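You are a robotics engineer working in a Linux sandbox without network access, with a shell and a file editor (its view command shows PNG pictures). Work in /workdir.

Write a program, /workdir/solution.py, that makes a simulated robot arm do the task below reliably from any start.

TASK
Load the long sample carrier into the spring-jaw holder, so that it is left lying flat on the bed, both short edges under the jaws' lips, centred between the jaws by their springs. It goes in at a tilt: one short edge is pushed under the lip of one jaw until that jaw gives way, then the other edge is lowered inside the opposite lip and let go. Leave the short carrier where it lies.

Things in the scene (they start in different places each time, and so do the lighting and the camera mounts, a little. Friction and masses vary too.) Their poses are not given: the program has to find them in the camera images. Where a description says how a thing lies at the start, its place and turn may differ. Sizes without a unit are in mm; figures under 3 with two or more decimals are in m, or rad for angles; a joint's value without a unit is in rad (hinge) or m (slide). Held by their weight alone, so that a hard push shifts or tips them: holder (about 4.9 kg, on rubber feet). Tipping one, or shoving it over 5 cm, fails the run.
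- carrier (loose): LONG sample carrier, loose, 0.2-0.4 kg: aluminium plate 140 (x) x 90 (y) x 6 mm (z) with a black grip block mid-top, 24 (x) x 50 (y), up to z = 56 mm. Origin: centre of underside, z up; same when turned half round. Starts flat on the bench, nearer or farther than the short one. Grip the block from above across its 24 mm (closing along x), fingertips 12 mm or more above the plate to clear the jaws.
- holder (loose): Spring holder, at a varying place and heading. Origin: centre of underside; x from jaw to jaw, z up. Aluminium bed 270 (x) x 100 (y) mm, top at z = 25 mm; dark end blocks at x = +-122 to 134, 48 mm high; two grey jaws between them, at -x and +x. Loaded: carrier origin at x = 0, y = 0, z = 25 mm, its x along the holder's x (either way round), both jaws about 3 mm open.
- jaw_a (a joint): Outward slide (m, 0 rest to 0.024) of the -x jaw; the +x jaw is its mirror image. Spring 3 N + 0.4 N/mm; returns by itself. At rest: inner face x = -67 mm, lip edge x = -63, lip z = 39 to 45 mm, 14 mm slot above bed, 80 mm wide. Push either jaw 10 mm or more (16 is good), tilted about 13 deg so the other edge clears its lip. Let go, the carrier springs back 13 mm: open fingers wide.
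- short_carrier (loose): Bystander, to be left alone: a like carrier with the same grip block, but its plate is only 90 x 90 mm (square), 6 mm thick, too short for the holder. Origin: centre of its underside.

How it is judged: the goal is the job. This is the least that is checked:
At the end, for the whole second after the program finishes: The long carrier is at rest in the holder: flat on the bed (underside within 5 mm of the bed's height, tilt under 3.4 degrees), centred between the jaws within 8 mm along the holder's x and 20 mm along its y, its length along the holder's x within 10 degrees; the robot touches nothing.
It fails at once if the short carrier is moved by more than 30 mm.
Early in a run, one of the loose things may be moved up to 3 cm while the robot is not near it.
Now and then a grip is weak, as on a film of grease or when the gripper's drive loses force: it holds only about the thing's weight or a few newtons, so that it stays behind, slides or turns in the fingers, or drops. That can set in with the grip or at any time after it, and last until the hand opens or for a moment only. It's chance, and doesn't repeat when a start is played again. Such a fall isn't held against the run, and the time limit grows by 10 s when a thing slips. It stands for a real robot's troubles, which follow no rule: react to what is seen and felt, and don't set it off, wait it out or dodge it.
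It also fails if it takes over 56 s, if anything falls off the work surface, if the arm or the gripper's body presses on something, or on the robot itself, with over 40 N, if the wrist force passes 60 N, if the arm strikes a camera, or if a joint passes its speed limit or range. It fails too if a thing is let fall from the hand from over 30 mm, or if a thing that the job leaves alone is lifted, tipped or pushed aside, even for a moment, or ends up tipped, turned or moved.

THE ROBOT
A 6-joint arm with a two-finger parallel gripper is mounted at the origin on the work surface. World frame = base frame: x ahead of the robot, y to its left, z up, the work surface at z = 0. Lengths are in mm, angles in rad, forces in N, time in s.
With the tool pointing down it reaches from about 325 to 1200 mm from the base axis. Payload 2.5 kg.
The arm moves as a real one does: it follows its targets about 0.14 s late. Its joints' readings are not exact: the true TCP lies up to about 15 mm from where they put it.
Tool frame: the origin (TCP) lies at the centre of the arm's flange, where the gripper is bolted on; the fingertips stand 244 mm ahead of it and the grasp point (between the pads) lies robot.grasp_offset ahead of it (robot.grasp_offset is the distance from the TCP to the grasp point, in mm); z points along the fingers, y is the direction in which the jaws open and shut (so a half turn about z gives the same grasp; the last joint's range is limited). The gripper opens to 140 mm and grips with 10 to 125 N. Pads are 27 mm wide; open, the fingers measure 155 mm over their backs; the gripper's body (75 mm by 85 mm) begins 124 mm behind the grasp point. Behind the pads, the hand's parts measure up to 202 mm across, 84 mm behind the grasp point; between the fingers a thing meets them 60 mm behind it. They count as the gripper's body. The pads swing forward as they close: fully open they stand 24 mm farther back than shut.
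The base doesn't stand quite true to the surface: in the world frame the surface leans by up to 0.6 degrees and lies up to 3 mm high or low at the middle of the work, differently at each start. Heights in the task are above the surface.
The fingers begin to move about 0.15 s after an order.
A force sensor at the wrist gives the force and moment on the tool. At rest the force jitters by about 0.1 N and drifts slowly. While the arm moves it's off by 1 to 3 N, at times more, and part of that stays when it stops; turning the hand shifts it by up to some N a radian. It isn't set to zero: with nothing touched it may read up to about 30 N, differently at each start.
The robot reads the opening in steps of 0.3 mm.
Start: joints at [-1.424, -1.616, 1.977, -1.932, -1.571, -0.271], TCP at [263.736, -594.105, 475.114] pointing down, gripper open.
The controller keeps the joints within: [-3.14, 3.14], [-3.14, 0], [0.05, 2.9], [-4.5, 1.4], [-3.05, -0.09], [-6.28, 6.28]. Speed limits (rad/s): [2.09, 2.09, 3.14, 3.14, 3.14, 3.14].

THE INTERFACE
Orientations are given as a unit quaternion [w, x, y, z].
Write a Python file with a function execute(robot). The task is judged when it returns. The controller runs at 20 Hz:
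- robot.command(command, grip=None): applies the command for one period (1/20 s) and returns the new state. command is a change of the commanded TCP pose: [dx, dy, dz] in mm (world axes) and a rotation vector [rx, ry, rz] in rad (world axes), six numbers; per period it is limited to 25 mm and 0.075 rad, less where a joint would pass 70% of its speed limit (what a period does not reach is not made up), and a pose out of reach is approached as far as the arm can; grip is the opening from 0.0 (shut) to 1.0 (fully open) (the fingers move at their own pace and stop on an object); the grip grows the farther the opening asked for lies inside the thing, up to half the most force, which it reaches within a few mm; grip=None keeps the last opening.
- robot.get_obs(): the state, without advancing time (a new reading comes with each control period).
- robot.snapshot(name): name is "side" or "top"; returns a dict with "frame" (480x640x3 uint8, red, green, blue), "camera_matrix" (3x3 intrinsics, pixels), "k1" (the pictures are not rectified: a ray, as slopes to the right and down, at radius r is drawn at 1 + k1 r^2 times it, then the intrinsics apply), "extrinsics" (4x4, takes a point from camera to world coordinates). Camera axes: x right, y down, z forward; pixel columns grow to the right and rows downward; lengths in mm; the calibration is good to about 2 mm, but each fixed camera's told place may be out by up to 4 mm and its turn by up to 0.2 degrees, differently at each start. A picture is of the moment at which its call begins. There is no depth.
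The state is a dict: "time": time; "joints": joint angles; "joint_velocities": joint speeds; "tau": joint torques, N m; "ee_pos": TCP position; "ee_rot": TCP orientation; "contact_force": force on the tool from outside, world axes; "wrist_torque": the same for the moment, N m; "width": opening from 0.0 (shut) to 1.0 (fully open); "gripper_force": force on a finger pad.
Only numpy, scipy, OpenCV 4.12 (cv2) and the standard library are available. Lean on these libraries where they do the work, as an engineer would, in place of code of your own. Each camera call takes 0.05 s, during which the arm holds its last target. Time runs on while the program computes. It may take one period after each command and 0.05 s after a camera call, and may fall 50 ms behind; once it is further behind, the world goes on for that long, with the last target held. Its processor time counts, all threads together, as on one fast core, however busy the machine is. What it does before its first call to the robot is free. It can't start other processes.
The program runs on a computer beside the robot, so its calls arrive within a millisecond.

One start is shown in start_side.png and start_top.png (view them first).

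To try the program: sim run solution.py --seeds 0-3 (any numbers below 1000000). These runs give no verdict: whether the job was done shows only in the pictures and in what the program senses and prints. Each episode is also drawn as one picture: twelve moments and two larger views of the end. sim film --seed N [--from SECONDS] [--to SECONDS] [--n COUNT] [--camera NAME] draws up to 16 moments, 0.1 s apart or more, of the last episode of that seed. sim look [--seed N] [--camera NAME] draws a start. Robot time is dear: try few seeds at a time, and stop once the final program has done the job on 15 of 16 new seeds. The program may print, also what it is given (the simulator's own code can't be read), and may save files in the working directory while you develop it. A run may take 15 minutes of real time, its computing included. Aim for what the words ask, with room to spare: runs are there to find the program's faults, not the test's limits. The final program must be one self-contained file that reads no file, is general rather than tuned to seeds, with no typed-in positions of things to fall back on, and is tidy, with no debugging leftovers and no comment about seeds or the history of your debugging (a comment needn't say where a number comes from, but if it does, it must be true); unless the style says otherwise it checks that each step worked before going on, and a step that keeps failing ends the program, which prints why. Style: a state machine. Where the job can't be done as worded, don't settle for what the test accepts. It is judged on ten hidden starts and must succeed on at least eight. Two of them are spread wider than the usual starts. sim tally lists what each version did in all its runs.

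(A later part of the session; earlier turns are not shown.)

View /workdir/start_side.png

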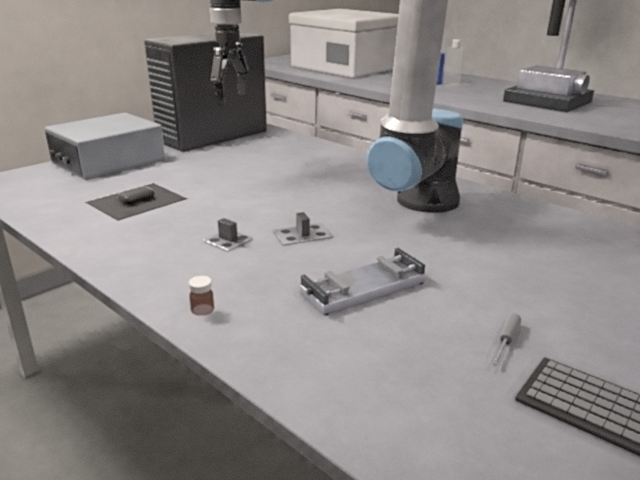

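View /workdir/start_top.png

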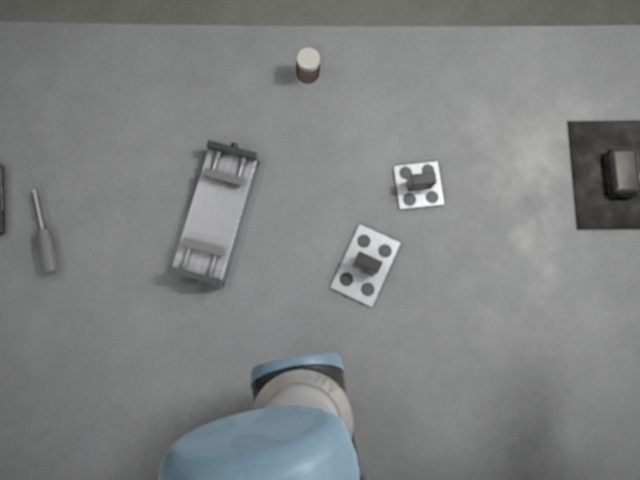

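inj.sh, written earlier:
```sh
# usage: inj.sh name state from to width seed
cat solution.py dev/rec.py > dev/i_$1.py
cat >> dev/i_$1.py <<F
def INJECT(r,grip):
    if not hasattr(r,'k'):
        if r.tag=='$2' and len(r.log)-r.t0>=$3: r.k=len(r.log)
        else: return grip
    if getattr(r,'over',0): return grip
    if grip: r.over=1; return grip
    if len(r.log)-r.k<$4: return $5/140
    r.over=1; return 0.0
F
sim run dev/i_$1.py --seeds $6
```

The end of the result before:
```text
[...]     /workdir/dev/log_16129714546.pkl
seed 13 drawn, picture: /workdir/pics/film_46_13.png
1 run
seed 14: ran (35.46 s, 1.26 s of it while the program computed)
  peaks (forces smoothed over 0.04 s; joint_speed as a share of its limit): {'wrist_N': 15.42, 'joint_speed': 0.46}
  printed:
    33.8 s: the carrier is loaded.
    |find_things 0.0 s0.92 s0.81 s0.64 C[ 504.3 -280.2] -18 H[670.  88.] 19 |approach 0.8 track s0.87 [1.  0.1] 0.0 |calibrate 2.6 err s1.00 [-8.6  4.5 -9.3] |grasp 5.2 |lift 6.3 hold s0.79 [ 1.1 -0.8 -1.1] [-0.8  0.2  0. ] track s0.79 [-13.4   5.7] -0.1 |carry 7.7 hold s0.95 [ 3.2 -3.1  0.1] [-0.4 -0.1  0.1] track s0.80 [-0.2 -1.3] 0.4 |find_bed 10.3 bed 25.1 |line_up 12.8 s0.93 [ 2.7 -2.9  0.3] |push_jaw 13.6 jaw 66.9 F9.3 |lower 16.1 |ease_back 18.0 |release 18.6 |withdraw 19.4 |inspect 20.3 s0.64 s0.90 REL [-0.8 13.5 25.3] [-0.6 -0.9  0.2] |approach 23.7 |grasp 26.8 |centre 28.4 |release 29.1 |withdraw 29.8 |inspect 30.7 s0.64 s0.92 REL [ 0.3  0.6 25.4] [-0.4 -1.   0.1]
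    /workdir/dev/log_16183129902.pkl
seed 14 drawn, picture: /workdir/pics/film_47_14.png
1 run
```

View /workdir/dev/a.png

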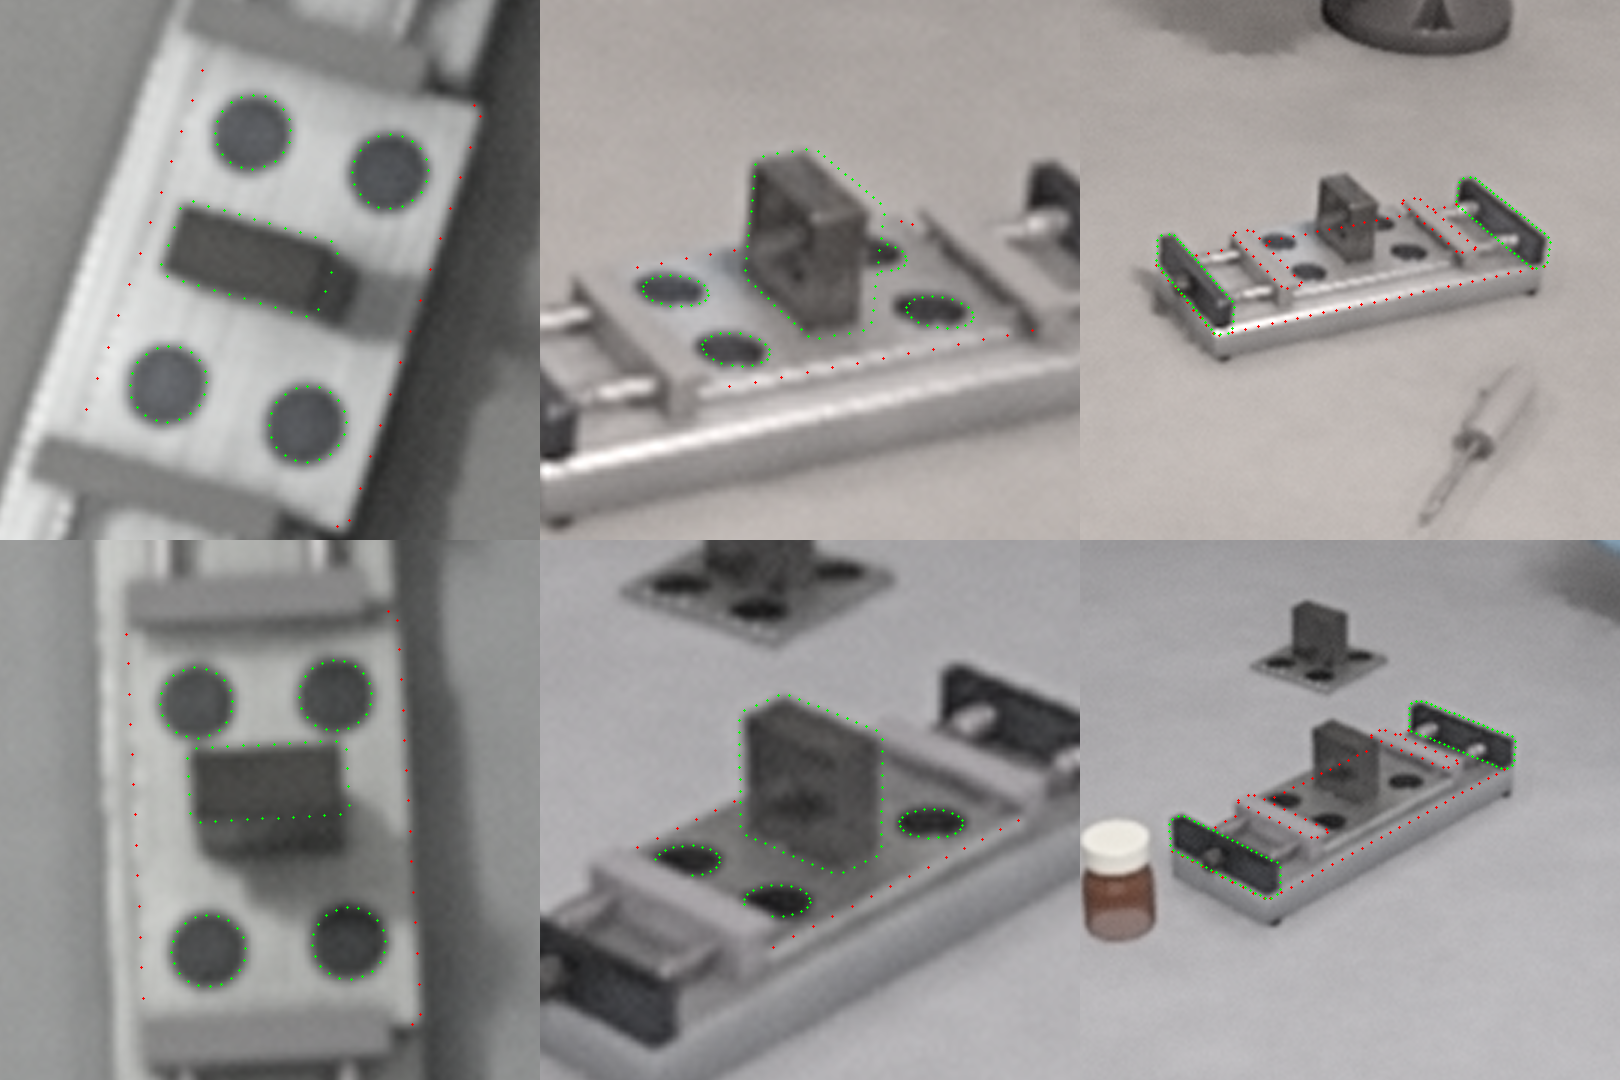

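```bash
cd /workdir; cat > dev/o3.py <<'E'
from off import *
import scipy.optimize as so
log,sh=pickle.load(open('dev/log_15590602088.pkl','rb'));out=[];rng=np.random.default_rng(0)
for f in sorted(glob.glob('dev/cap_*.pkl')):
    d=pickle.load(open(f,'rb'));j=Job(R(d,sh[0][2]));j.find_things();j.hold=pose(-25*Z)
    w=j.detour(j.carrier,j.hand_for(46,75));side=j.view('side')
    H,s=fit(HOLDER,j.holder,[side],FLAT);sc=[(HOLDER,H),(SHORT_CARRIER,j.short)];C,s2=fit(CARRIER,j.carrier,[side],SHIFT_ONLY,sc)
    eh=ec=0
    for k in range(6):
        o=pose(np.r_[rng.uniform(-22,22,2),0]*(1 if k>2 else .35))
        eh=max(eh,np.linalg.norm((j.track(HOLDER,o@H,side,FLAT,[])-H)[:3,3])) if s>.55 else -1
        ec=max(ec,np.linalg.norm((j.track(CARRIER,o@C,side,SHIFT_ONLY,sc)-C)[:3,3]))
    print(j.carrier[:2,3],j.short[:2,3],j.holder[:2,3],[x[:2,3] for x in w],'%.2f %.2f err %.1f %.1f'%(s,s2,eh,ec))
    out.append((s,crop(side,d['side'],HOLDER,H,R=90,s=3)))
out.sort(key=lambda a:a[0])
d=pickle.load(open(sorted(glob.glob('dev/cap_*.pkl'))[3],'rb'));V=[View(d['top']),View(d['side'],[-8,-5,0])]
b=so.least_squares(lambda p:np.ravel([v.project(p)-q for v,q in zip(V,[(273,68),(226,298)])]),[800,0,30.]).x;print('cap',b)
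cv2.imwrite('dev/a.png',np.hstack([o[1] for o in out[:3]]))
E
python3 dev/o3.py
```

View /workdir/dev/a.png

```text
[ 584.9 -291. ] [ 414.7 -163.5] [553.7 140.7] [] 0.81 0.91 err 0.3 0.6
[618.3 -15.8] [ 482.2 -151.3] [613.4 193.7] [] 0.81 0.90 err 4.2 0.6
[ 619.7 -310.2] [ 427.8 -163.7] [611.7  80.8] [] 0.92 0.86 err 0.3 0.4
[483.7 -96.1] [ 644.3 -144.5] [627.9  90.3] [] 0.81 0.91 err 0.5 0.5
[592.7 -58.5] [ 456.1 -152.3] [459.7 252.5] [] 0.85 0.96 err 3.5 0.5
[ 651.2 -174. ] [ 472.9 -197.5] [700.7 143.7] [] 0.78 0.93 err 0.2 0.5
[642.6 -79.1] [ 411.7 -167.5] [558.8 211.4] [] 0.89 0.98 err 0.6 0.3
[ 541.6 -154.7] [ 795.2 -109. ] [641.4  77. ] [] 0.92 0.91 err 0.4 0.3
[ 359.2 -262.7] [ 611.  -211.1] [508.1 255.8] [] 0.71 0.92 err 0.1 0.5
[572.6 -86.3] [ 662.7 -208.7] [616.9 153.3] [] 0.83 0.93 err 1.0 0.4
[ 463.6 -199.9] [ 648.  -191.8] [595.7  90.5] [] 0.64 0.94 err 3.6 0.2
[ 640.9 -177.9] [ 468.4 -227.7] [620.9 108.9] [] 0.76 0.88 err 0.6 0.2
[ 524.6 -135.7] [ 680.6 -121.1] [588.7 152.7] [] 0.86 0.99 err 0.2 0.3
[ 504.3 -280.2] [ 657.9 -192. ] [670.  88.] [array([ 510. , -130.8])] 0.80 0.88 err 0.1 0.6
[716.2 -12.1] [ 450.6 -138.9] [612.9 329.6] [] 0.87 0.72 err 0.4 0.2
[ 634.2 -208.8] [ 447.7 -211.2] [563.8 294.3] [] 0.79 0.99 err 0.2 1.4
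[ 533.6 -179.6] [ 337.7 -168.6] [534.6 213.1] [] 0.92 0.97 err 0.2 0.3
[ 519.7 -204.1] [ 677.6 -251.9] [542.7 237.2] [] 0.88 0.97 err 2.2 0.5
[ 521. -141.] [ 688.6 -119.7] [651.1 194.6] [] 0.82 0.98 err 4.1 0.5
[ 390.6 -197.1] [ 669.9 -215.6] [564.6 213.6] [] 0.81 0.87 err 0.2 2.0
[ 505.6 -190.1] [ 671.7 -209.3] [479.5 274.2] [] 0.60 0.93 err 0.5 0.3
[713.3 -98.6] [ 485.8 -150.8] [602.6 278.1] [] 0.86 0.92 err 0.3 0.2
[ 411.2 -134.5] [ 685.6 -180.3] [610.3 177.9] [] 0.83 0.86 err 4.2 0.2
[436.2 -49.2] [ 587.7 -197.4] [607.6 163.5] [] 0.87 0.92 err 0.1 0.2
[538.8 -88.5] [ 521.6 -278. ] [427.9 167.4] [] 0.93 0.99 err 0.6 0.2
[ 574.8 -251.2] [ 583.5 -119.6] [483.8 180.5] [array([ 428.3, -158.5])] 0.71 0.97 err 0.5 1.0
[ 622.1 -167.8] [ 458.3 -240.1] [410.   82.4] [] 0.86 0.91 err 0.1 0.3
[ 701.6 -113.7] [ 444.3 -123.5] [664.6 270.5] [] 0.87 0.71 err 0.1 0.3
cap [830.3  60.2  70.7]
```

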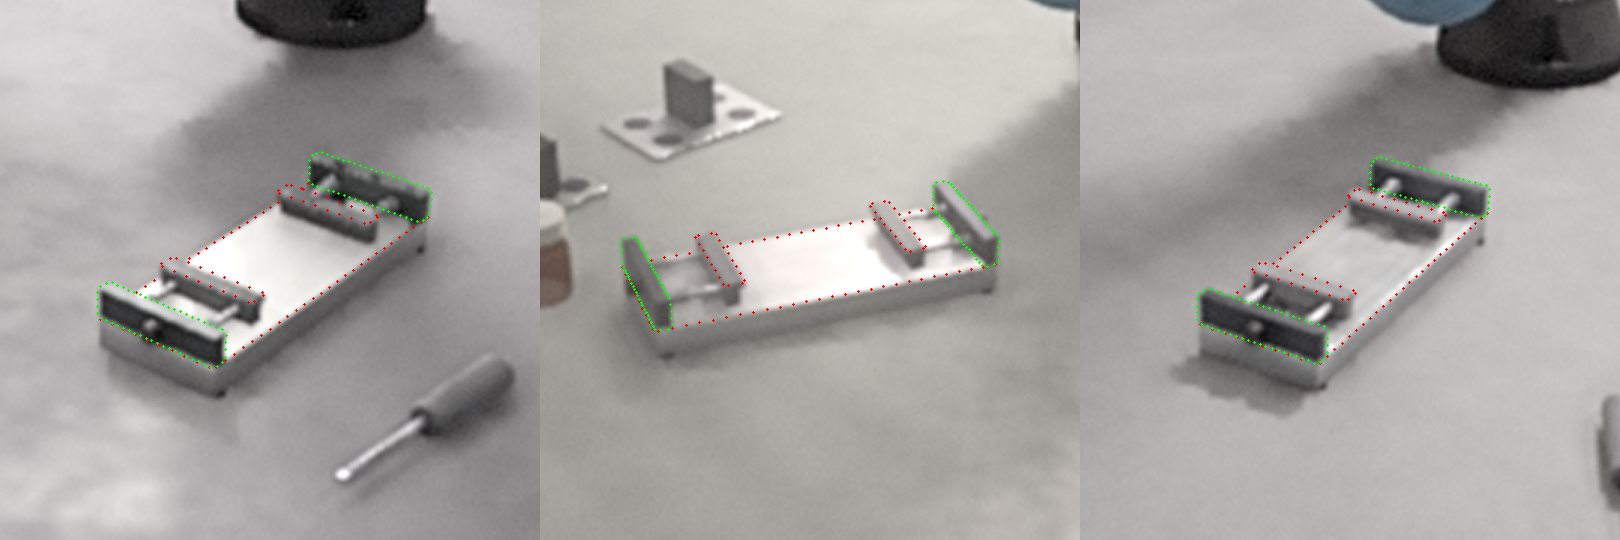

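```bash
cd /workdir; PYTHONPATH=dev python3 - <<'E'
from ed import *
rep("CARRY_HEIGHT = 85.0 ","CARRY_HEIGHT = 95.0 ")
rep("CARRY_HEIGHT - 10","CARRY_HEIGHT - 15")
rep('''        require(support > 0.5, "a thing is no longer where it was seen")''','''        require(support > (0.3 if model is HOLDER else 0.5), "a thing is no longer where it was seen")''')
import ed
ed.s=ed.s.replace('support > 0.35, "the holder','support > 0.3, "the holder')
save()
E
bash dev/inj.sh h carry 27 6 30 12
cat solution.py dev/rec.py > dev/i_i.py; cat >> dev/i_i.py <<'E'
_lo=Job.lower
def lower(self):
    if not hasattr(self,'k'):
        self.k=1; self.arm.move(self.hand_for(68,self.slot_z),speed=30); return self.release
    if self.k==1:
        self.k=2; self.way_back.insert(0,self.arm.target); raise StepFailed('test abort')
    return _lo(self)
Job.lower=lower
E
sim run dev/i_i.py --seeds 15
```

```text
seed 12: ran (36.18 s, 1.23 s of it while the program computed)
  peaks (forces smoothed over 0.04 s; joint_speed as a share of its limit): {'wrist_N': 19.68, 'joint_speed': 0.5}
  printed:
    9.8 s, carry: the carrier slipped out of the fingers
    34.5 s: the carrier is loaded.
    |find_things 0.0 s0.95 s0.89 s0.66 C[ 634.2 -208.8] -6 H[563.8 294.3] -18 |approach 0.6 track s0.99 [-0.4 -0.4] 0.0 |calibrate 2.9 err s1.00 [ -8.4   0.2 -12.1] |grasp 5.3 |lift 6.5 hold s0.90 [ 2.5 -2.6 -0.9] [-0.1  0.   0. ] track s0.86 [1.3 3.8] 0.4 |carry 7.9 |withdraw 9.8 |inspect 10.2 s0.65 s0.96 REL [  14.7 -123.9    0. ] [ 0.   0.  -9.8] |approach 14.1 track s0.91 [-0.3 -0.7] 0.0 |grasp 17.3 |lift 18.9 hold s0.86 [-2.8 -0.2 -2. ] [ 0.2 -0.1 -0. ] track s0.82 [0.4 0.4] 0.4 |carry 20.3 hold s0.91 [2.3 3.7 2.8] [-0.4  0.1  0.1] track s0.86 [-0.5 -0.9] 0.1 |find_bed 21.6 bed 25.2 |line_up 24.2 s0.91 [-2.8  0.6  0.1] |push_jaw 24.5 jaw 65.1 F9.4 |lower 26.8 |ease_back 28.7 |release 29.3 |withdraw 30.1 |inspect 31.0 s0.64 s0.96 REL [ 0.   0.2 25.6] [ 0.4 -0.6  0.2]
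    /workdir/dev/log_16341451118.pkl
seed 12 drawn, picture: /workdir/pics/film_48_12.png
1 run
seed 15: ran (62.32 s, 1.87 s of it while the program computed)
  peaks (forces smoothed over 0.04 s; joint_speed as a share of its limit): {'wrist_N': 20.24, 'joint_speed': 0.45}
  printed:
    34.4 s, lower: test abort
    60.6 s: the carrier is loaded.
    |find_things 0.0 s0.90 s0.77 s0.63 C[ 524.6 -135.7] -2 H[588.7 152.7] -24 |approach 0.7 track s0.96 [-11. -23.] -0.5 |calibrate 3.8 err s1.00 [-7.3  5.8 -3.9] |grasp 6.7 |lift 7.8 hold s0.95 [ 1.1 -0.8 -1.9] [ 0.6 -0.  -0. ] track s0.86 [-1.7 -3.2] -0.1 |carry 9.2 hold s0.89 [-2.1 -3.8 -0.1] [-0.2  0.1  0. ] track s0.86 [0.4 0.4] -0.2 |find_bed 11.1 bed 27.8 |line_up 13.6 s0.89 [-6.6 -7.9 -0.1] |push_jaw 14.0 jaw 65.2 F9.2 |lower 16.5 |release 17.0 |withdraw 17.8 |inspect 18.7 s0.64 s0.90 REL [-3.8  0.6 35.2] [ 0.6  8.9 -0.7] |approach 22.1 |grasp 25.3 |lift 26.8 hold s0.88 [-1.  -0.4 -5.4] [-0.2  0.1  0. ] track s0.88 [0.7 1.3] -0.1 |carry 28.6 hold s0.91 [-2.3 -0.6 -5.3] [-0.7  0.3  0.2] track s0.86 [ 0. -0.] 0.1 |find_bed 29.4 bed 29.2 |line_up 31.8 s0.93 [-1.1  0.7  0.1] |push_jaw 32.0 jaw 65.0 F9.7 |lower 34.4 |put_down 34.4 |release 36.0 |withdraw 36.7 |inspect 37.6 s0.62 s0.89 REL [-20.4   1.4  36.7] [ 0.7 10.2 -0.5] |approach 41.2 |grasp 44.3 |lift 45.9 hold s0.87 [-0.1 -2.9 -2.6] [-0.4  0.2  0.1] track s0.85 [0.9 1.4] -0.2 |carry 47.1 hold s0.88 [ 1.  -0.8 -1. ] [-0.3  0.2  0.1] track s0.87 [-0.  -0.1] 0.0 |find_bed 47.9 bed 24.5 |line_up 50.6 s0.91 [ 2.3  0.3 -0.2] |push_jaw 50.8 jaw 65.0 F9.7 |lower 53.2 |ease_back 55.1 |release 55.8 |withdraw 56.5 |inspect 57.4 s0.63 s0.92 REL [-0.8  0.3 24.6] [ 1.1  0.1 -0.4]
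    /workdir/dev/log_16436646116.pkl
seed 15 drawn, picture: /workdir/pics/film_49_15.png
1 run
```

```bash
cd /workdir; bash dev/inj.sh h carry 32 6 30 12; sim run solution.py --seeds 100-103
```

```text
seed 12: ran (40.25 s, 1.35 s of it while the program computed)
  peaks (forces smoothed over 0.04 s; joint_speed as a share of its limit): {'wrist_N': 19.67, 'joint_speed': 0.5}
  printed:
    10.1 s, carry: the carrier slipped out of the fingers
    19.8 s, lift: the carrier slipped out of the fingers
    38.6 s: the carrier is loaded.
    |find_things 0.0 s0.95 s0.89 s0.66 C[ 634.2 -208.8] -6 H[563.8 294.3] -18 |approach 0.7 track s0.99 [-0.5 -0.5] 0.0 |calibrate 3.0 err s1.00 [ -8.5   0.2 -12.1] |grasp 5.4 |lift 6.6 hold s0.91 [ 2.4 -2.6 -1. ] [-0.  0.  0.] track s0.87 [1.3 3.9] 0.4 |carry 8.0 |withdraw 10.1 |inspect 10.5 s0.65 s0.99 REL [ -10.4 -125.5    0. ] [ 0.   0.  10.7] |approach 14.4 track s0.99 [-0.8 -0.7] 0.0 |grasp 17.7 |lift 19.2 |withdraw 19.8 |approach 20.4 track s0.98 [-0.1  0.4] 0.0 |grasp 21.3 |lift 22.9 hold s0.91 [ 0.3 -0.3 -1.1] [-0.7  0.1  0. ] track s0.81 [0.3 0.4] 0.3 |carry 24.3 hold s0.91 [-0.7  0.7  0.6] [-0.9  0.3  0.2] track s0.83 [-0.4 -0.7] 0.1 |find_bed 25.6 bed 25.2 |line_up 28.2 s0.92 [-2.6  0.3  0.2] |push_jaw 28.5 jaw 65.1 F9.4 |lower 30.9 |ease_back 32.7 |release 33.4 |withdraw 34.1 |inspect 35.0 s0.65 s0.95 REL [-0.   0.2 25.5] [ 0.5 -0.6  0.2]
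    /workdir/dev/log_16514537349.pkl
seed 12 drawn, picture: /workdir/pics/film_50_12.png
1 run
seed 100: ran (28.25 s, 0.6 s of it while the program computed)
  peaks (forces smoothed over 0.04 s; joint_speed as a share of its limit): {'wrist_N': 15.09, 'joint_speed': 0.47}
  printed:
    7.4 s, lift: the carrier slipped out of the fingers
    26.7 s: the carrier is loaded.
seed 101: ran (24.35 s, 0.75 s of it while the program computed)
  peaks (forces smoothed over 0.04 s; joint_speed as a share of its limit): {'wrist_N': 11.04, 'joint_speed': 0.46}
  printed:
    22.7 s: the carrier is loaded.
seed 102: ran (25.2 s, 0.65 s of it while the program computed)
  peaks (forces smoothed over 0.04 s; joint_speed as a share of its limit): {'wrist_N': 13.27, 'joint_speed': 0.52}
  printed:
    23.6 s: the carrier is loaded.
seed 103: ran (23.54 s, 0.74 s of it while the program computed)
  peaks (forces smoothed over 0.04 s; joint_speed as a share of its limit): {'wrist_N': 13.92, 'joint_speed': 0.45}
  printed:
    21.9 s: the carrier is loaded.
seed 100 drawn, picture: /workdir/pics/film_54_100.png
seed 101 drawn, picture: /workdir/pics/film_54_101.png
seed 102 drawn, picture: /workdir/pics/film_54_102.png
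seed 103 drawn, picture: /workdir/pics/film_54_103.png
4 run
```

View /workdir/pics/film_54_100.png

```bash
cd /workdir; python3 dev/lg.py dev/log_16514537349.pkl 18.7 20.2 1; sim run solution.py --seeds 104-109
```

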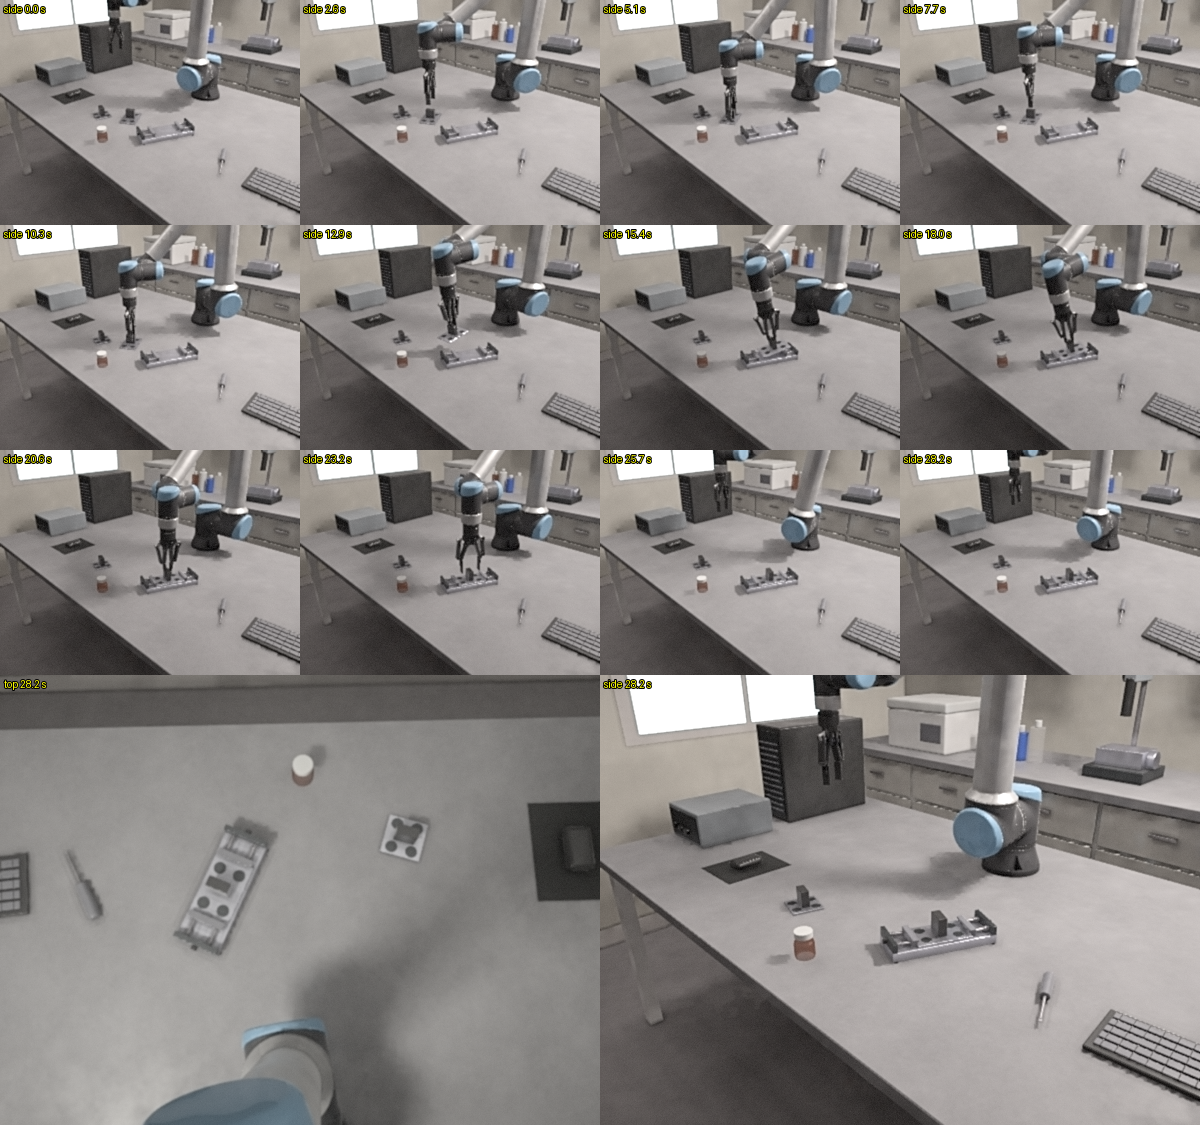

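```text
18.74 grasp [524.3 180.7 281.2] [ 3.8 13.1 -2.7] 80.0 0.0
18.79 grasp [524.3 180.7 281.1] [ 3.9 13.1 -2.8] 80.0 0.0
18.84 grasp [524.3 180.7 281.1] [ 3.8 13.2 -2.7] 80.0 0.0
18.89 grasp [524.3 180.7 281.1] [ 3.8 13.1 -2.8] 80.0 0.0
18.94 grasp [524.3 180.7 281.1] [ 3.8 13.2 -2.7] 80.0 0.0
18.99 grasp [524.3 180.7 281.1] [ 3.8 13.2 -2.9] 70.1 0.0
19.04 grasp [524.3 180.7 281.1] [ 3.8 13.3 -2.9] 57.7 0.0
19.09 grasp [524.3 180.7 281.1] [ 3.8 13.1 -2.8] 45.3 0.0
19.14 grasp [524.3 180.7 281.1] [ 3.7 13.1 -2.7] 32.6 0.0
19.19 grasp [524.3 180.7 281.2] [-6.9 12.8 19.3] 21.5 59.4
19.24 grasp [524.5 180.7 281.4] [ 4.  13.6 -0. ] 21.5 62.6
19.29 lift [524.5 180.7 281.4] [ 4.3 13.6 -0.1] 21.5 62.7
19.34 lift [524.5 180.7 281.5] [ 4.9 13.5 -2.6] 21.5 62.5
19.39 lift [524.3 180.7 282. ] [ 5.  12.9 -3.1] 21.5 62.7
19.44 lift [524.3 180.7 283.2] [ 3.6 13.  -6.5] 21.5 62.4
19.49 lift [524.1 180.7 285.3] [ 2.3 13.7 -4.8] 23.2 18.2
19.54 lift [524.2 180.7 288.6] [ 2.8 13.1 -5.1] 23.2 14.5
19.59 lift [524.2 180.7 292.7] [ 3.2 13.3 -5. ] 23.2 13.2
19.64 lift [524.2 180.7 297.8] [ 3.4 12.7 -4.4] 23.2 11.9
19.69 lift [524.3 180.7 303.5] [ 3.1 13.1 -4. ] 23.2 9.6
19.74 lift [524.3 180.7 310. ] [ 4.2 12.9 -3.4] 16.3 0.0
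19.79 lift [524.4 180.7 316.9] [ 3.6 12.3 -3.3] 1.1 0.0
19.84 withdraw [524.4 180.7 323.9] [ 4.  13.2 -2.5] 0.0 0.0
19.89 withdraw [524.5 180.7 329.8] [ 3.8 13.  -2.6] 0.0 0.0
19.94 withdraw [524.5 180.7 334.4] [ 3.5 13.1 -3.2] 0.0 0.0
19.99 withdraw [524.4 180.7 338.7] [ 3.9 13.  -3.6] 0.0 0.0
20.04 withdraw [524.3 180.7 343.9] [ 3.7 14.1 -3.3] 0.0 0.0
20.09 withdraw [524.3 180.7 350.2] [ 3.2 13.7 -3.8] 0.0 0.0
20.14 withdraw [524.4 180.7 357.6] [ 3.4 13.2 -2.9] 0.0 0.0
20.19 withdraw [524.4 180.7 365.9] [ 3.8 13.1 -2.9] 0.0 0.0
seed 104: ran (24.89 s, 0.74 s of it while the program computed)
  peaks (forces smoothed over 0.04 s; joint_speed as a share of its limit): {'wrist_N': 21.96, 'joint_speed': 0.47}
  printed:
    23.3 s: the carrier is loaded.
seed 105: ran (24.62 s, 0.78 s of it while the program computed)
  peaks (forces smoothed over 0.04 s; joint_speed as a share of its limit): {'wrist_N': 20.5, 'joint_speed': 0.5}
  printed:
    23.0 s: the carrier is loaded.
seed 106: ran (24.81 s, 0.61 s of it while the program computed)
  peaks (forces smoothed over 0.04 s; joint_speed as a share of its limit): {'wrist_N': 17.86, 'joint_speed': 0.47}
  printed:
    23.2 s: the carrier is loaded.
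seed 107: ran (23.79 s, 0.69 s of it while the program computed)
  peaks (forces smoothed over 0.04 s; joint_speed as a share of its limit): {'wrist_N': 18.52, 'joint_speed': 0.44}
  printed:
    22.1 s: the carrier is loaded.
seed 108: ran (24.63 s, 1.08 s of it while the program computed)
  peaks (forces smoothed over 0.04 s; joint_speed as a share of its limit): {'wrist_N': 18.33, 'joint_speed': 0.44}
  printed:
    22.6 s: the carrier is loaded.
seed 109: ran (24.86 s, 0.71 s of it while the program computed)
  peaks (forces smoothed over 0.04 s; joint_speed as a share of its limit): {'wrist_N': 17.91, 'joint_speed': 0.48}
  printed:
    23.2 s: the carrier is loaded.
seed 104 drawn, picture: /workdir/pics/film_60_104.png
seed 105 drawn, picture: /workdir/pics/film_60_105.png
seed 106 drawn, picture: /workdir/pics/film_60_106.png
seed 107 drawn, picture: /workdir/pics/film_60_107.png
seed 108 drawn, picture: /workdir/pics/film_60_108.png
seed 109 drawn, picture: /workdir/pics/film_60_109.png
6 run
```

```bash
cd /workdir; sim run solution.py --seeds 110-115 | grep -v drawn; sim tally | tail -4; python3 - <<'E'
import cv2,glob,numpy as np
T=[];S=[]
for s in range(100,116):
    im=cv2.imread(glob.glob(f'pics/film_*_{s}.png')[0])
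    for L,c in ((T,im[735:1035,90:490]),(S,im[855:1035,790:1030])):
        c=cv2.resize(c,(480,360),interpolation=cv2.INTER_CUBIC);cv2.putText(c,str(s),(5,22),0,.7,(0,255,255),2);L.append(c)
for n,L in (('a',T),('b',S)): cv2.imwrite(f'dev/{n}.png',np.vstack([np.hstack(L[i*4:i*4+4]) for i in range(4)]))
E
```

View /workdir/dev/a.png

View /workdir/dev/b.png

```text
seed 110: ran (28.01 s, 0.66 s of it while the program computed)
  peaks (forces smoothed over 0.04 s; joint_speed as a share of its limit): {'wrist_N': 27.25, 'joint_speed': 0.45}
  printed:
    7.3 s, lift: the carrier slipped out of the fingers
    26.4 s: the carrier is loaded.
seed 111: ran (23.12 s, 0.57 s of it while the program computed)
  peaks (forces smoothed over 0.04 s; joint_speed as a share of its limit): {'wrist_N': 21.41, 'joint_speed': 0.46}
  printed:
    21.6 s: the carrier is loaded.
seed 112: ran (24.53 s, 0.63 s of it while the program computed)
  peaks (forces smoothed over 0.04 s; joint_speed as a share of its limit): {'wrist_N': 19.76, 'joint_speed': 0.49}
  printed:
    23.0 s: the carrier is loaded.
seed 113: ran (24.47 s, 0.62 s of it while the program computed)
  peaks (forces smoothed over 0.04 s; joint_speed as a share of its limit): {'wrist_N': 16.77, 'joint_speed': 0.46}
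  printed:
    23.0 s: the carrier is loaded.
seed 114: ran (24.74 s, 1.04 s of it while the program computed)
  peaks (forces smoothed over 0.04 s; joint_speed as a share of its limit): {'wrist_N': 24.7, 'joint_speed': 0.51}
  printed:
    23.1 s: the carrier is loaded.
seed 115: ran (25.6 s, 0.7 s of it while the program computed)
  peaks (forces smoothed over 0.04 s; joint_speed as a share of its limit): {'wrist_N': 16.23, 'joint_speed': 0.56}
  printed:
    24.0 s: the carrier is loaded.
6 run
version 14, dev/i_h.py: 1 runs, on seeds 12; peak wrist force 20 N, highest fall 52 mm, largest shift of a thing to be left alone 0 mm
version 15, dev/i_i.py: 1 runs, on seeds 15; peak wrist force 20 N, highest fall 1 mm, largest shift of a thing to be left alone 0 mm
version 16, dev/i_h.py: 1 runs, on seeds 12; peak wrist force 20 N, highest fall 30 mm, largest shift of a thing to be left alone 0 mm
version 17, solution.py as it stands: 16 runs, on seeds 100-115; peak wrist force 27 N, highest fall 0 mm, largest shift of a thing to be left alone 0 mm
```

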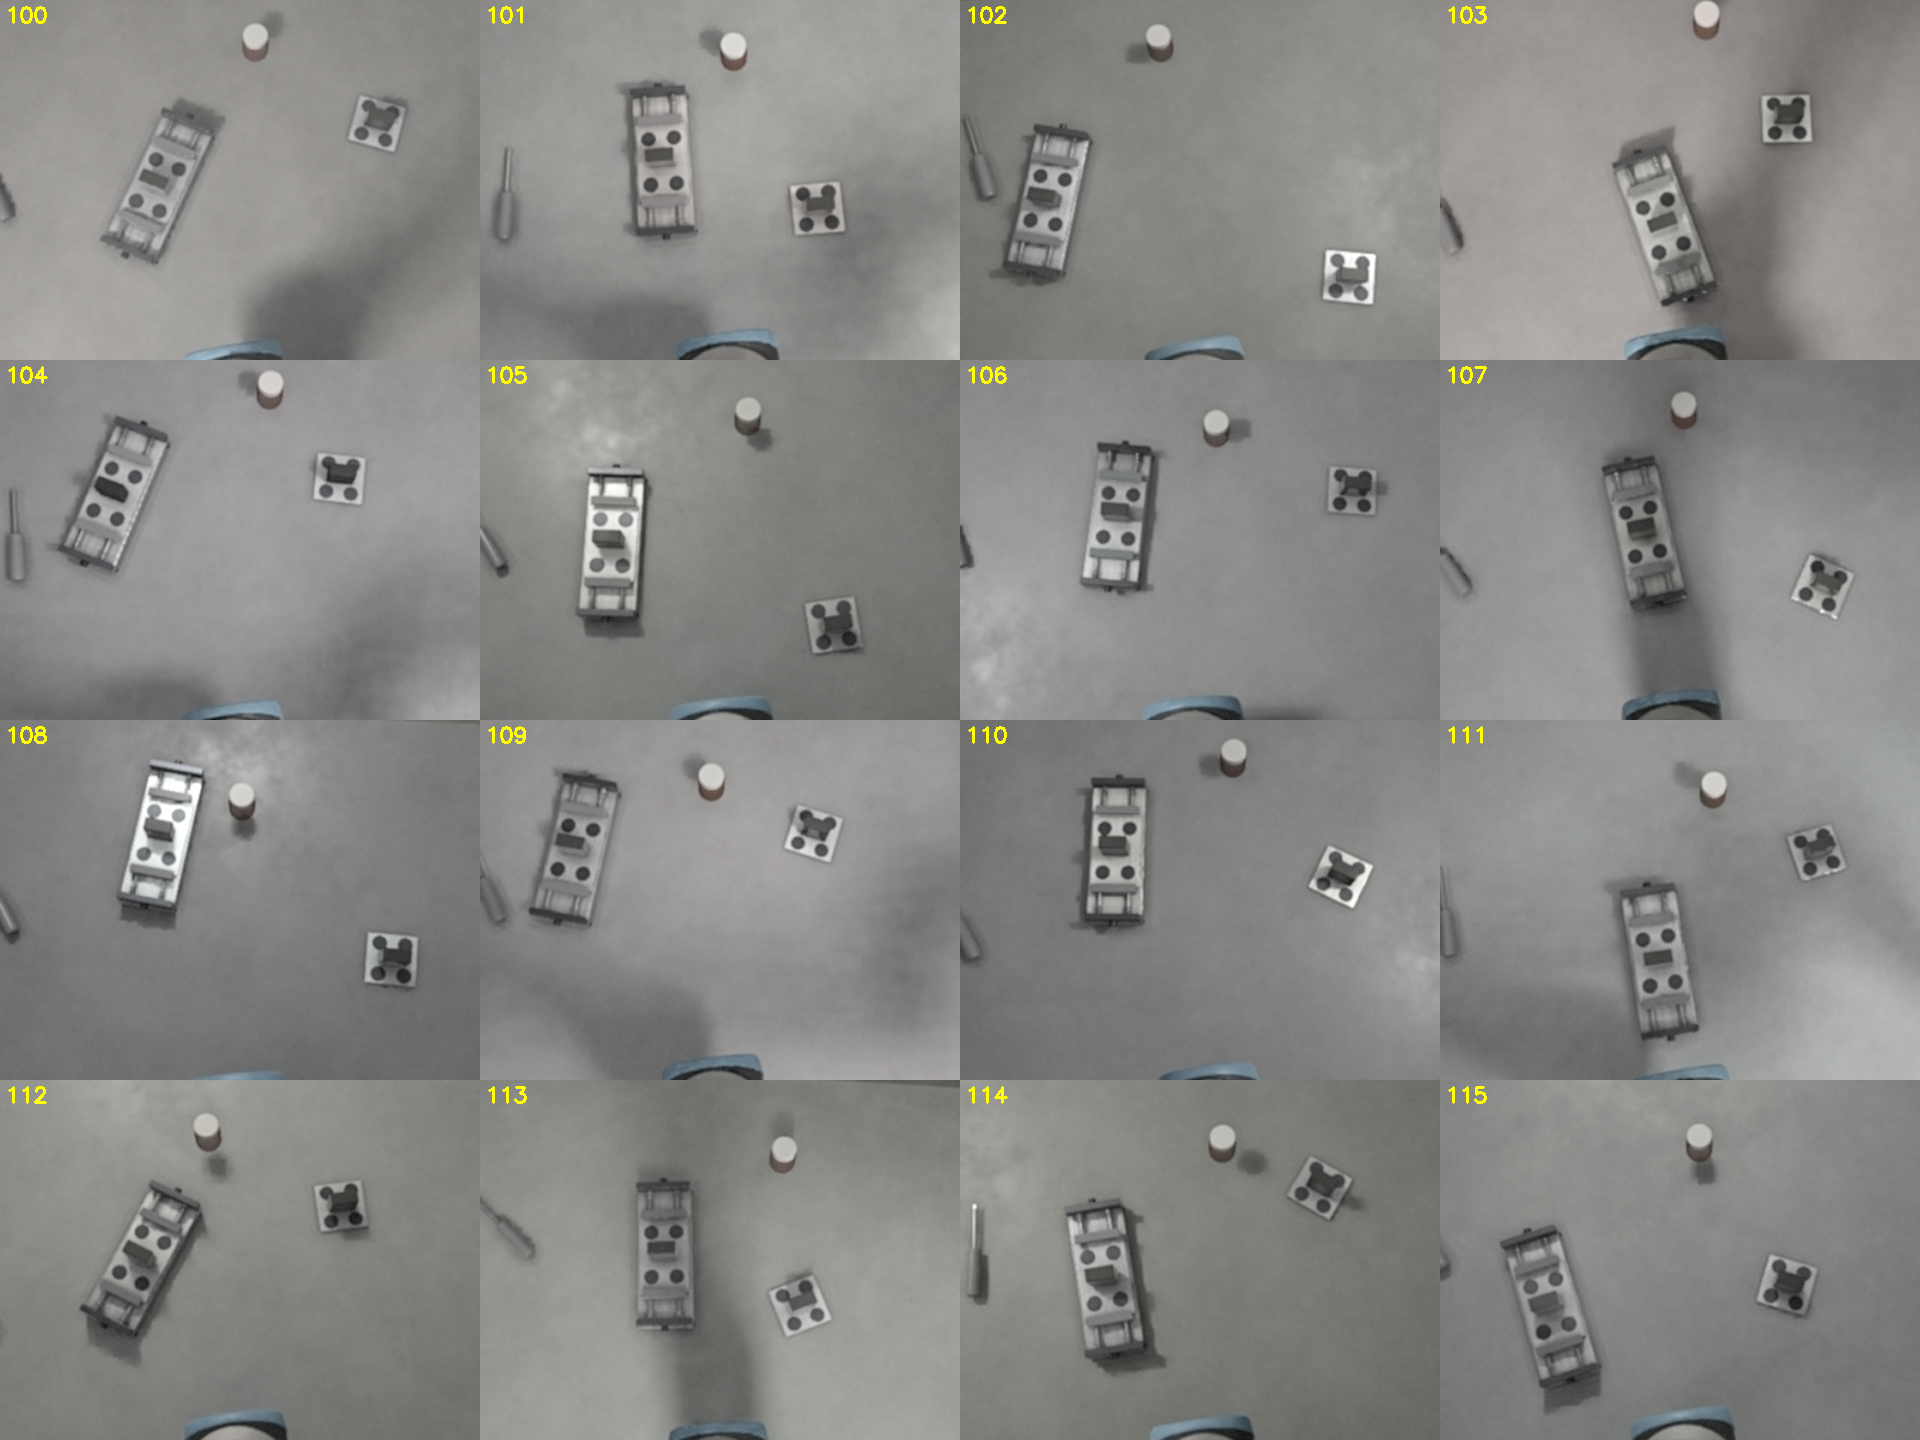

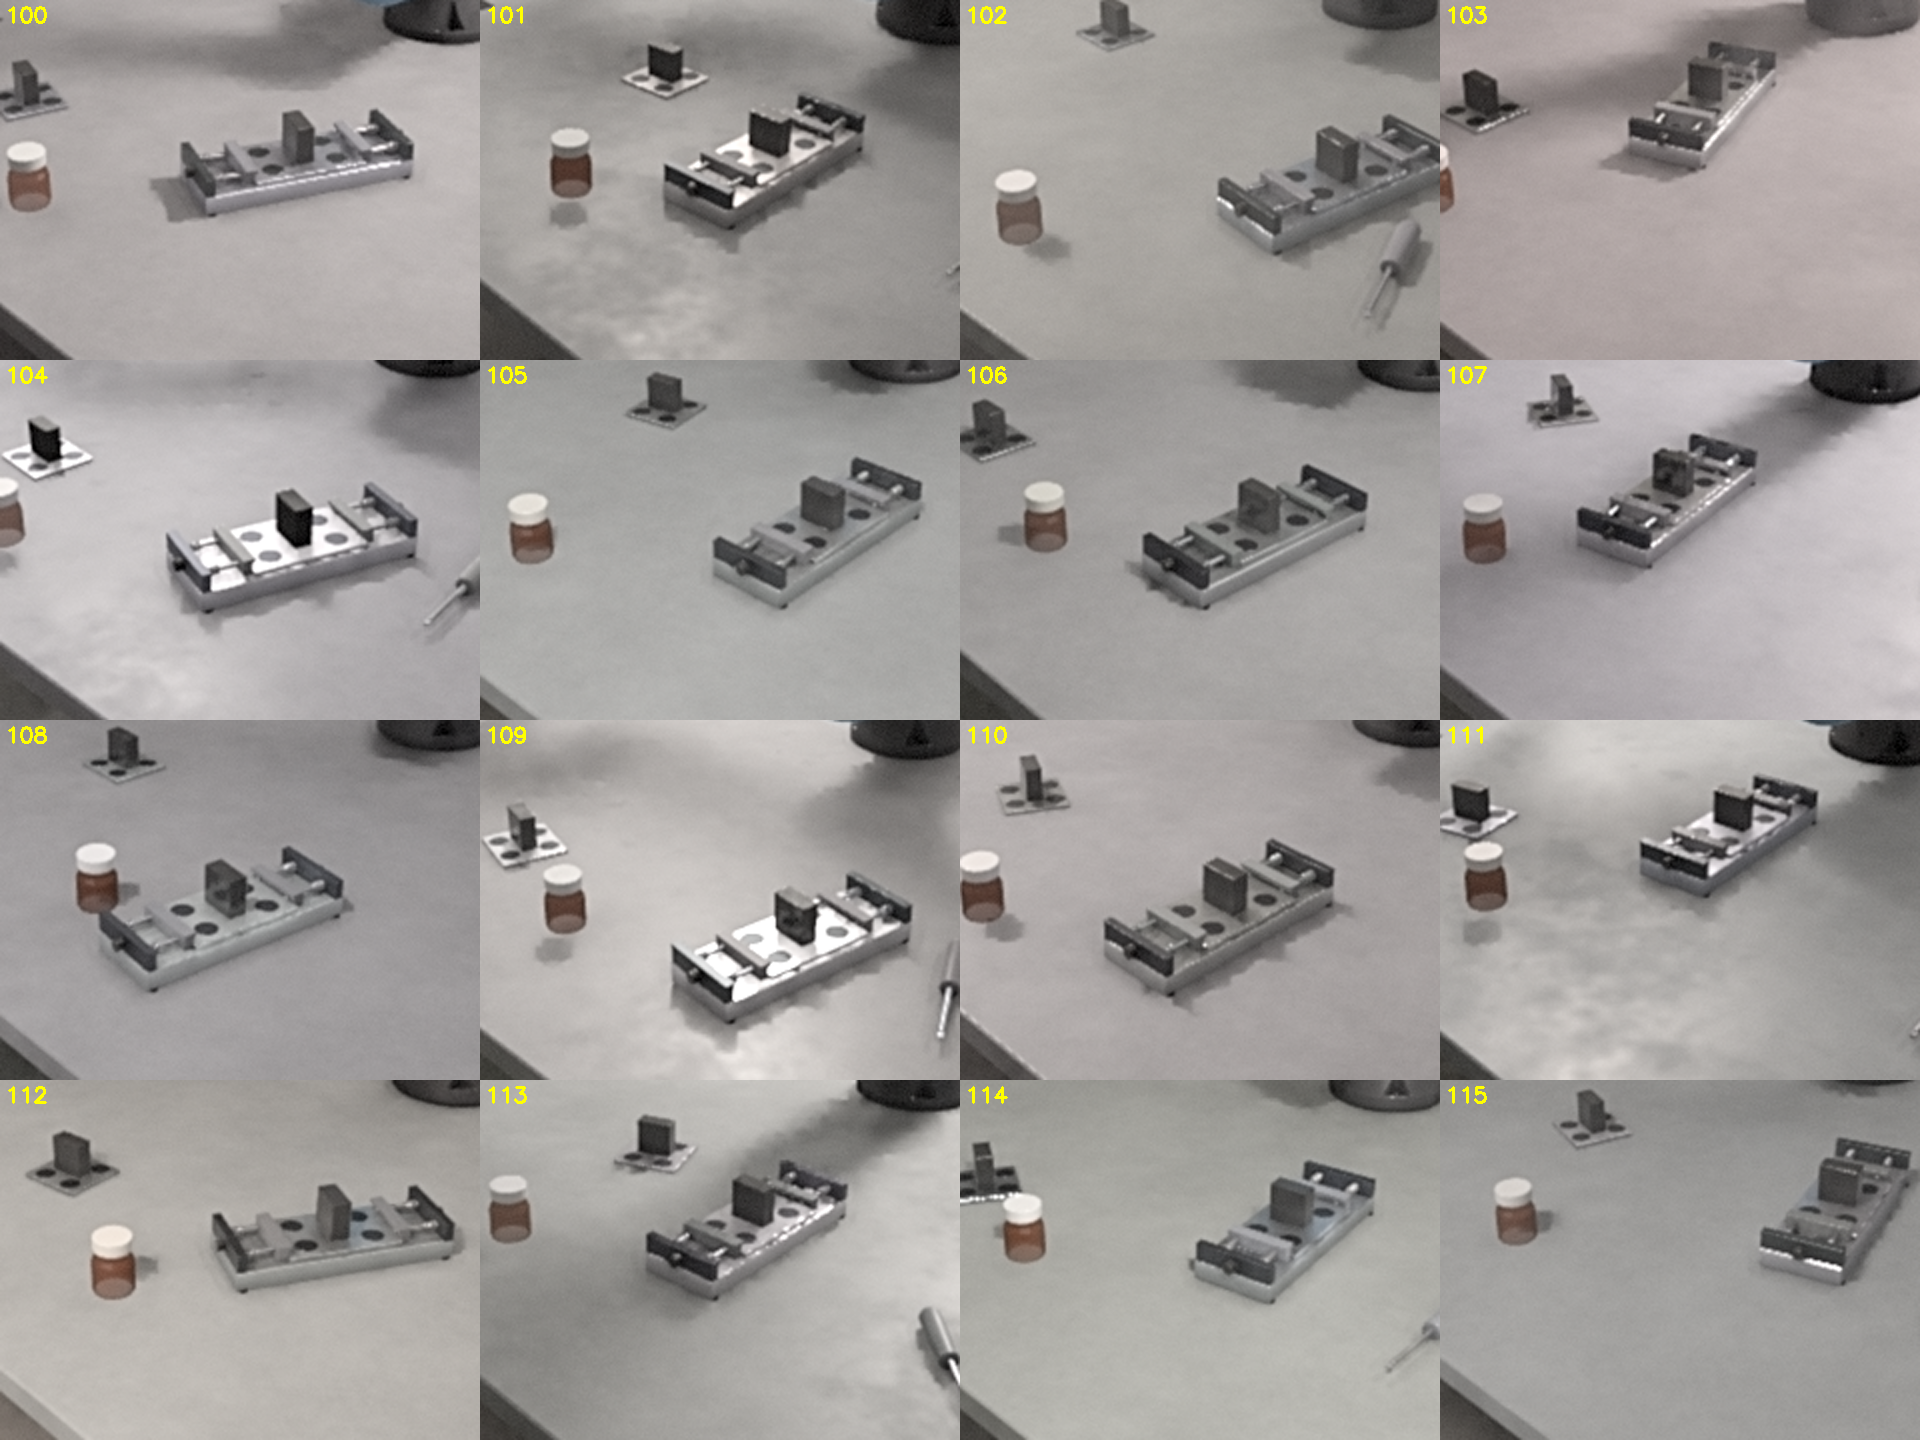

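```bash
cd /workdir; grep -nE "seed|pickle|open\(|debug|print" solution.py; wc -l solution.py; sim tally | tail -12
```

```text
460:                print(f"{self.arm.obs['time']:.1f} s, {state.__name__}: {reason}")
468:        print(verdict or f"{self.arm.obs['time']:.1f} s: the carrier is loaded.")
750 solution.py
version 6, dev/t.py: 4 runs, on seeds 2,4,6,9; peak wrist force 24 N, highest fall 0 mm, largest shift of a thing to be left alone 0 mm
version 7, dev/i_a.py: 1 runs, on seeds 7; peak wrist force 18 N, highest fall 42 mm, largest shift of a thing to be left alone 0 mm
version 8, dev/i_b.py: 1 runs, on seeds 8; peak wrist force 27 N, highest fall 31 mm, largest shift of a thing to be left alone 0 mm
version 9, dev/i_c.py: 1 runs, on seeds 10; peak wrist force 19 N, highest fall 0 mm, largest shift of a thing to be left alone 0 mm
version 10, dev/i_d.py: 1 runs, on seeds 11; peak wrist force 18 N, highest fall 0 mm, largest shift of a thing to be left alone 0 mm
version 11, dev/i_e.py: 1 runs, on seeds 12; peak wrist force 20 N, highest fall 51 mm, largest shift of a thing to be left alone 0 mm
version 12, dev/i_f.py: 1 runs, on seeds 13; peak wrist force 18 N, highest fall 0 mm, largest shift of a thing to be left alone 0 mm
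version 13, dev/i_g.py: 1 runs, on seeds 14; peak wrist force 15 N, highest fall 0 mm, largest shift of a thing to be left alone 0 mm
version 14, dev/i_h.py: 1 runs, on seeds 12; peak wrist force 20 N, highest fall 52 mm, largest shift of a thing to be left alone 0 mm
version 15, dev/i_i.py: 1 runs, on seeds 15; peak wrist force 20 N, highest fall 1 mm, largest shift of a thing to be left alone 0 mm
version 16, dev/i_h.py: 1 runs, on seeds 12; peak wrist force 20 N, highest fall 30 mm, largest shift of a thing to be left alone 0 mm
version 17, solution.py as it stands: 16 runs, on seeds 100-115; peak wrist force 27 N, highest fall 0 mm, largest shift of a thing to be left alone 0 mm
```

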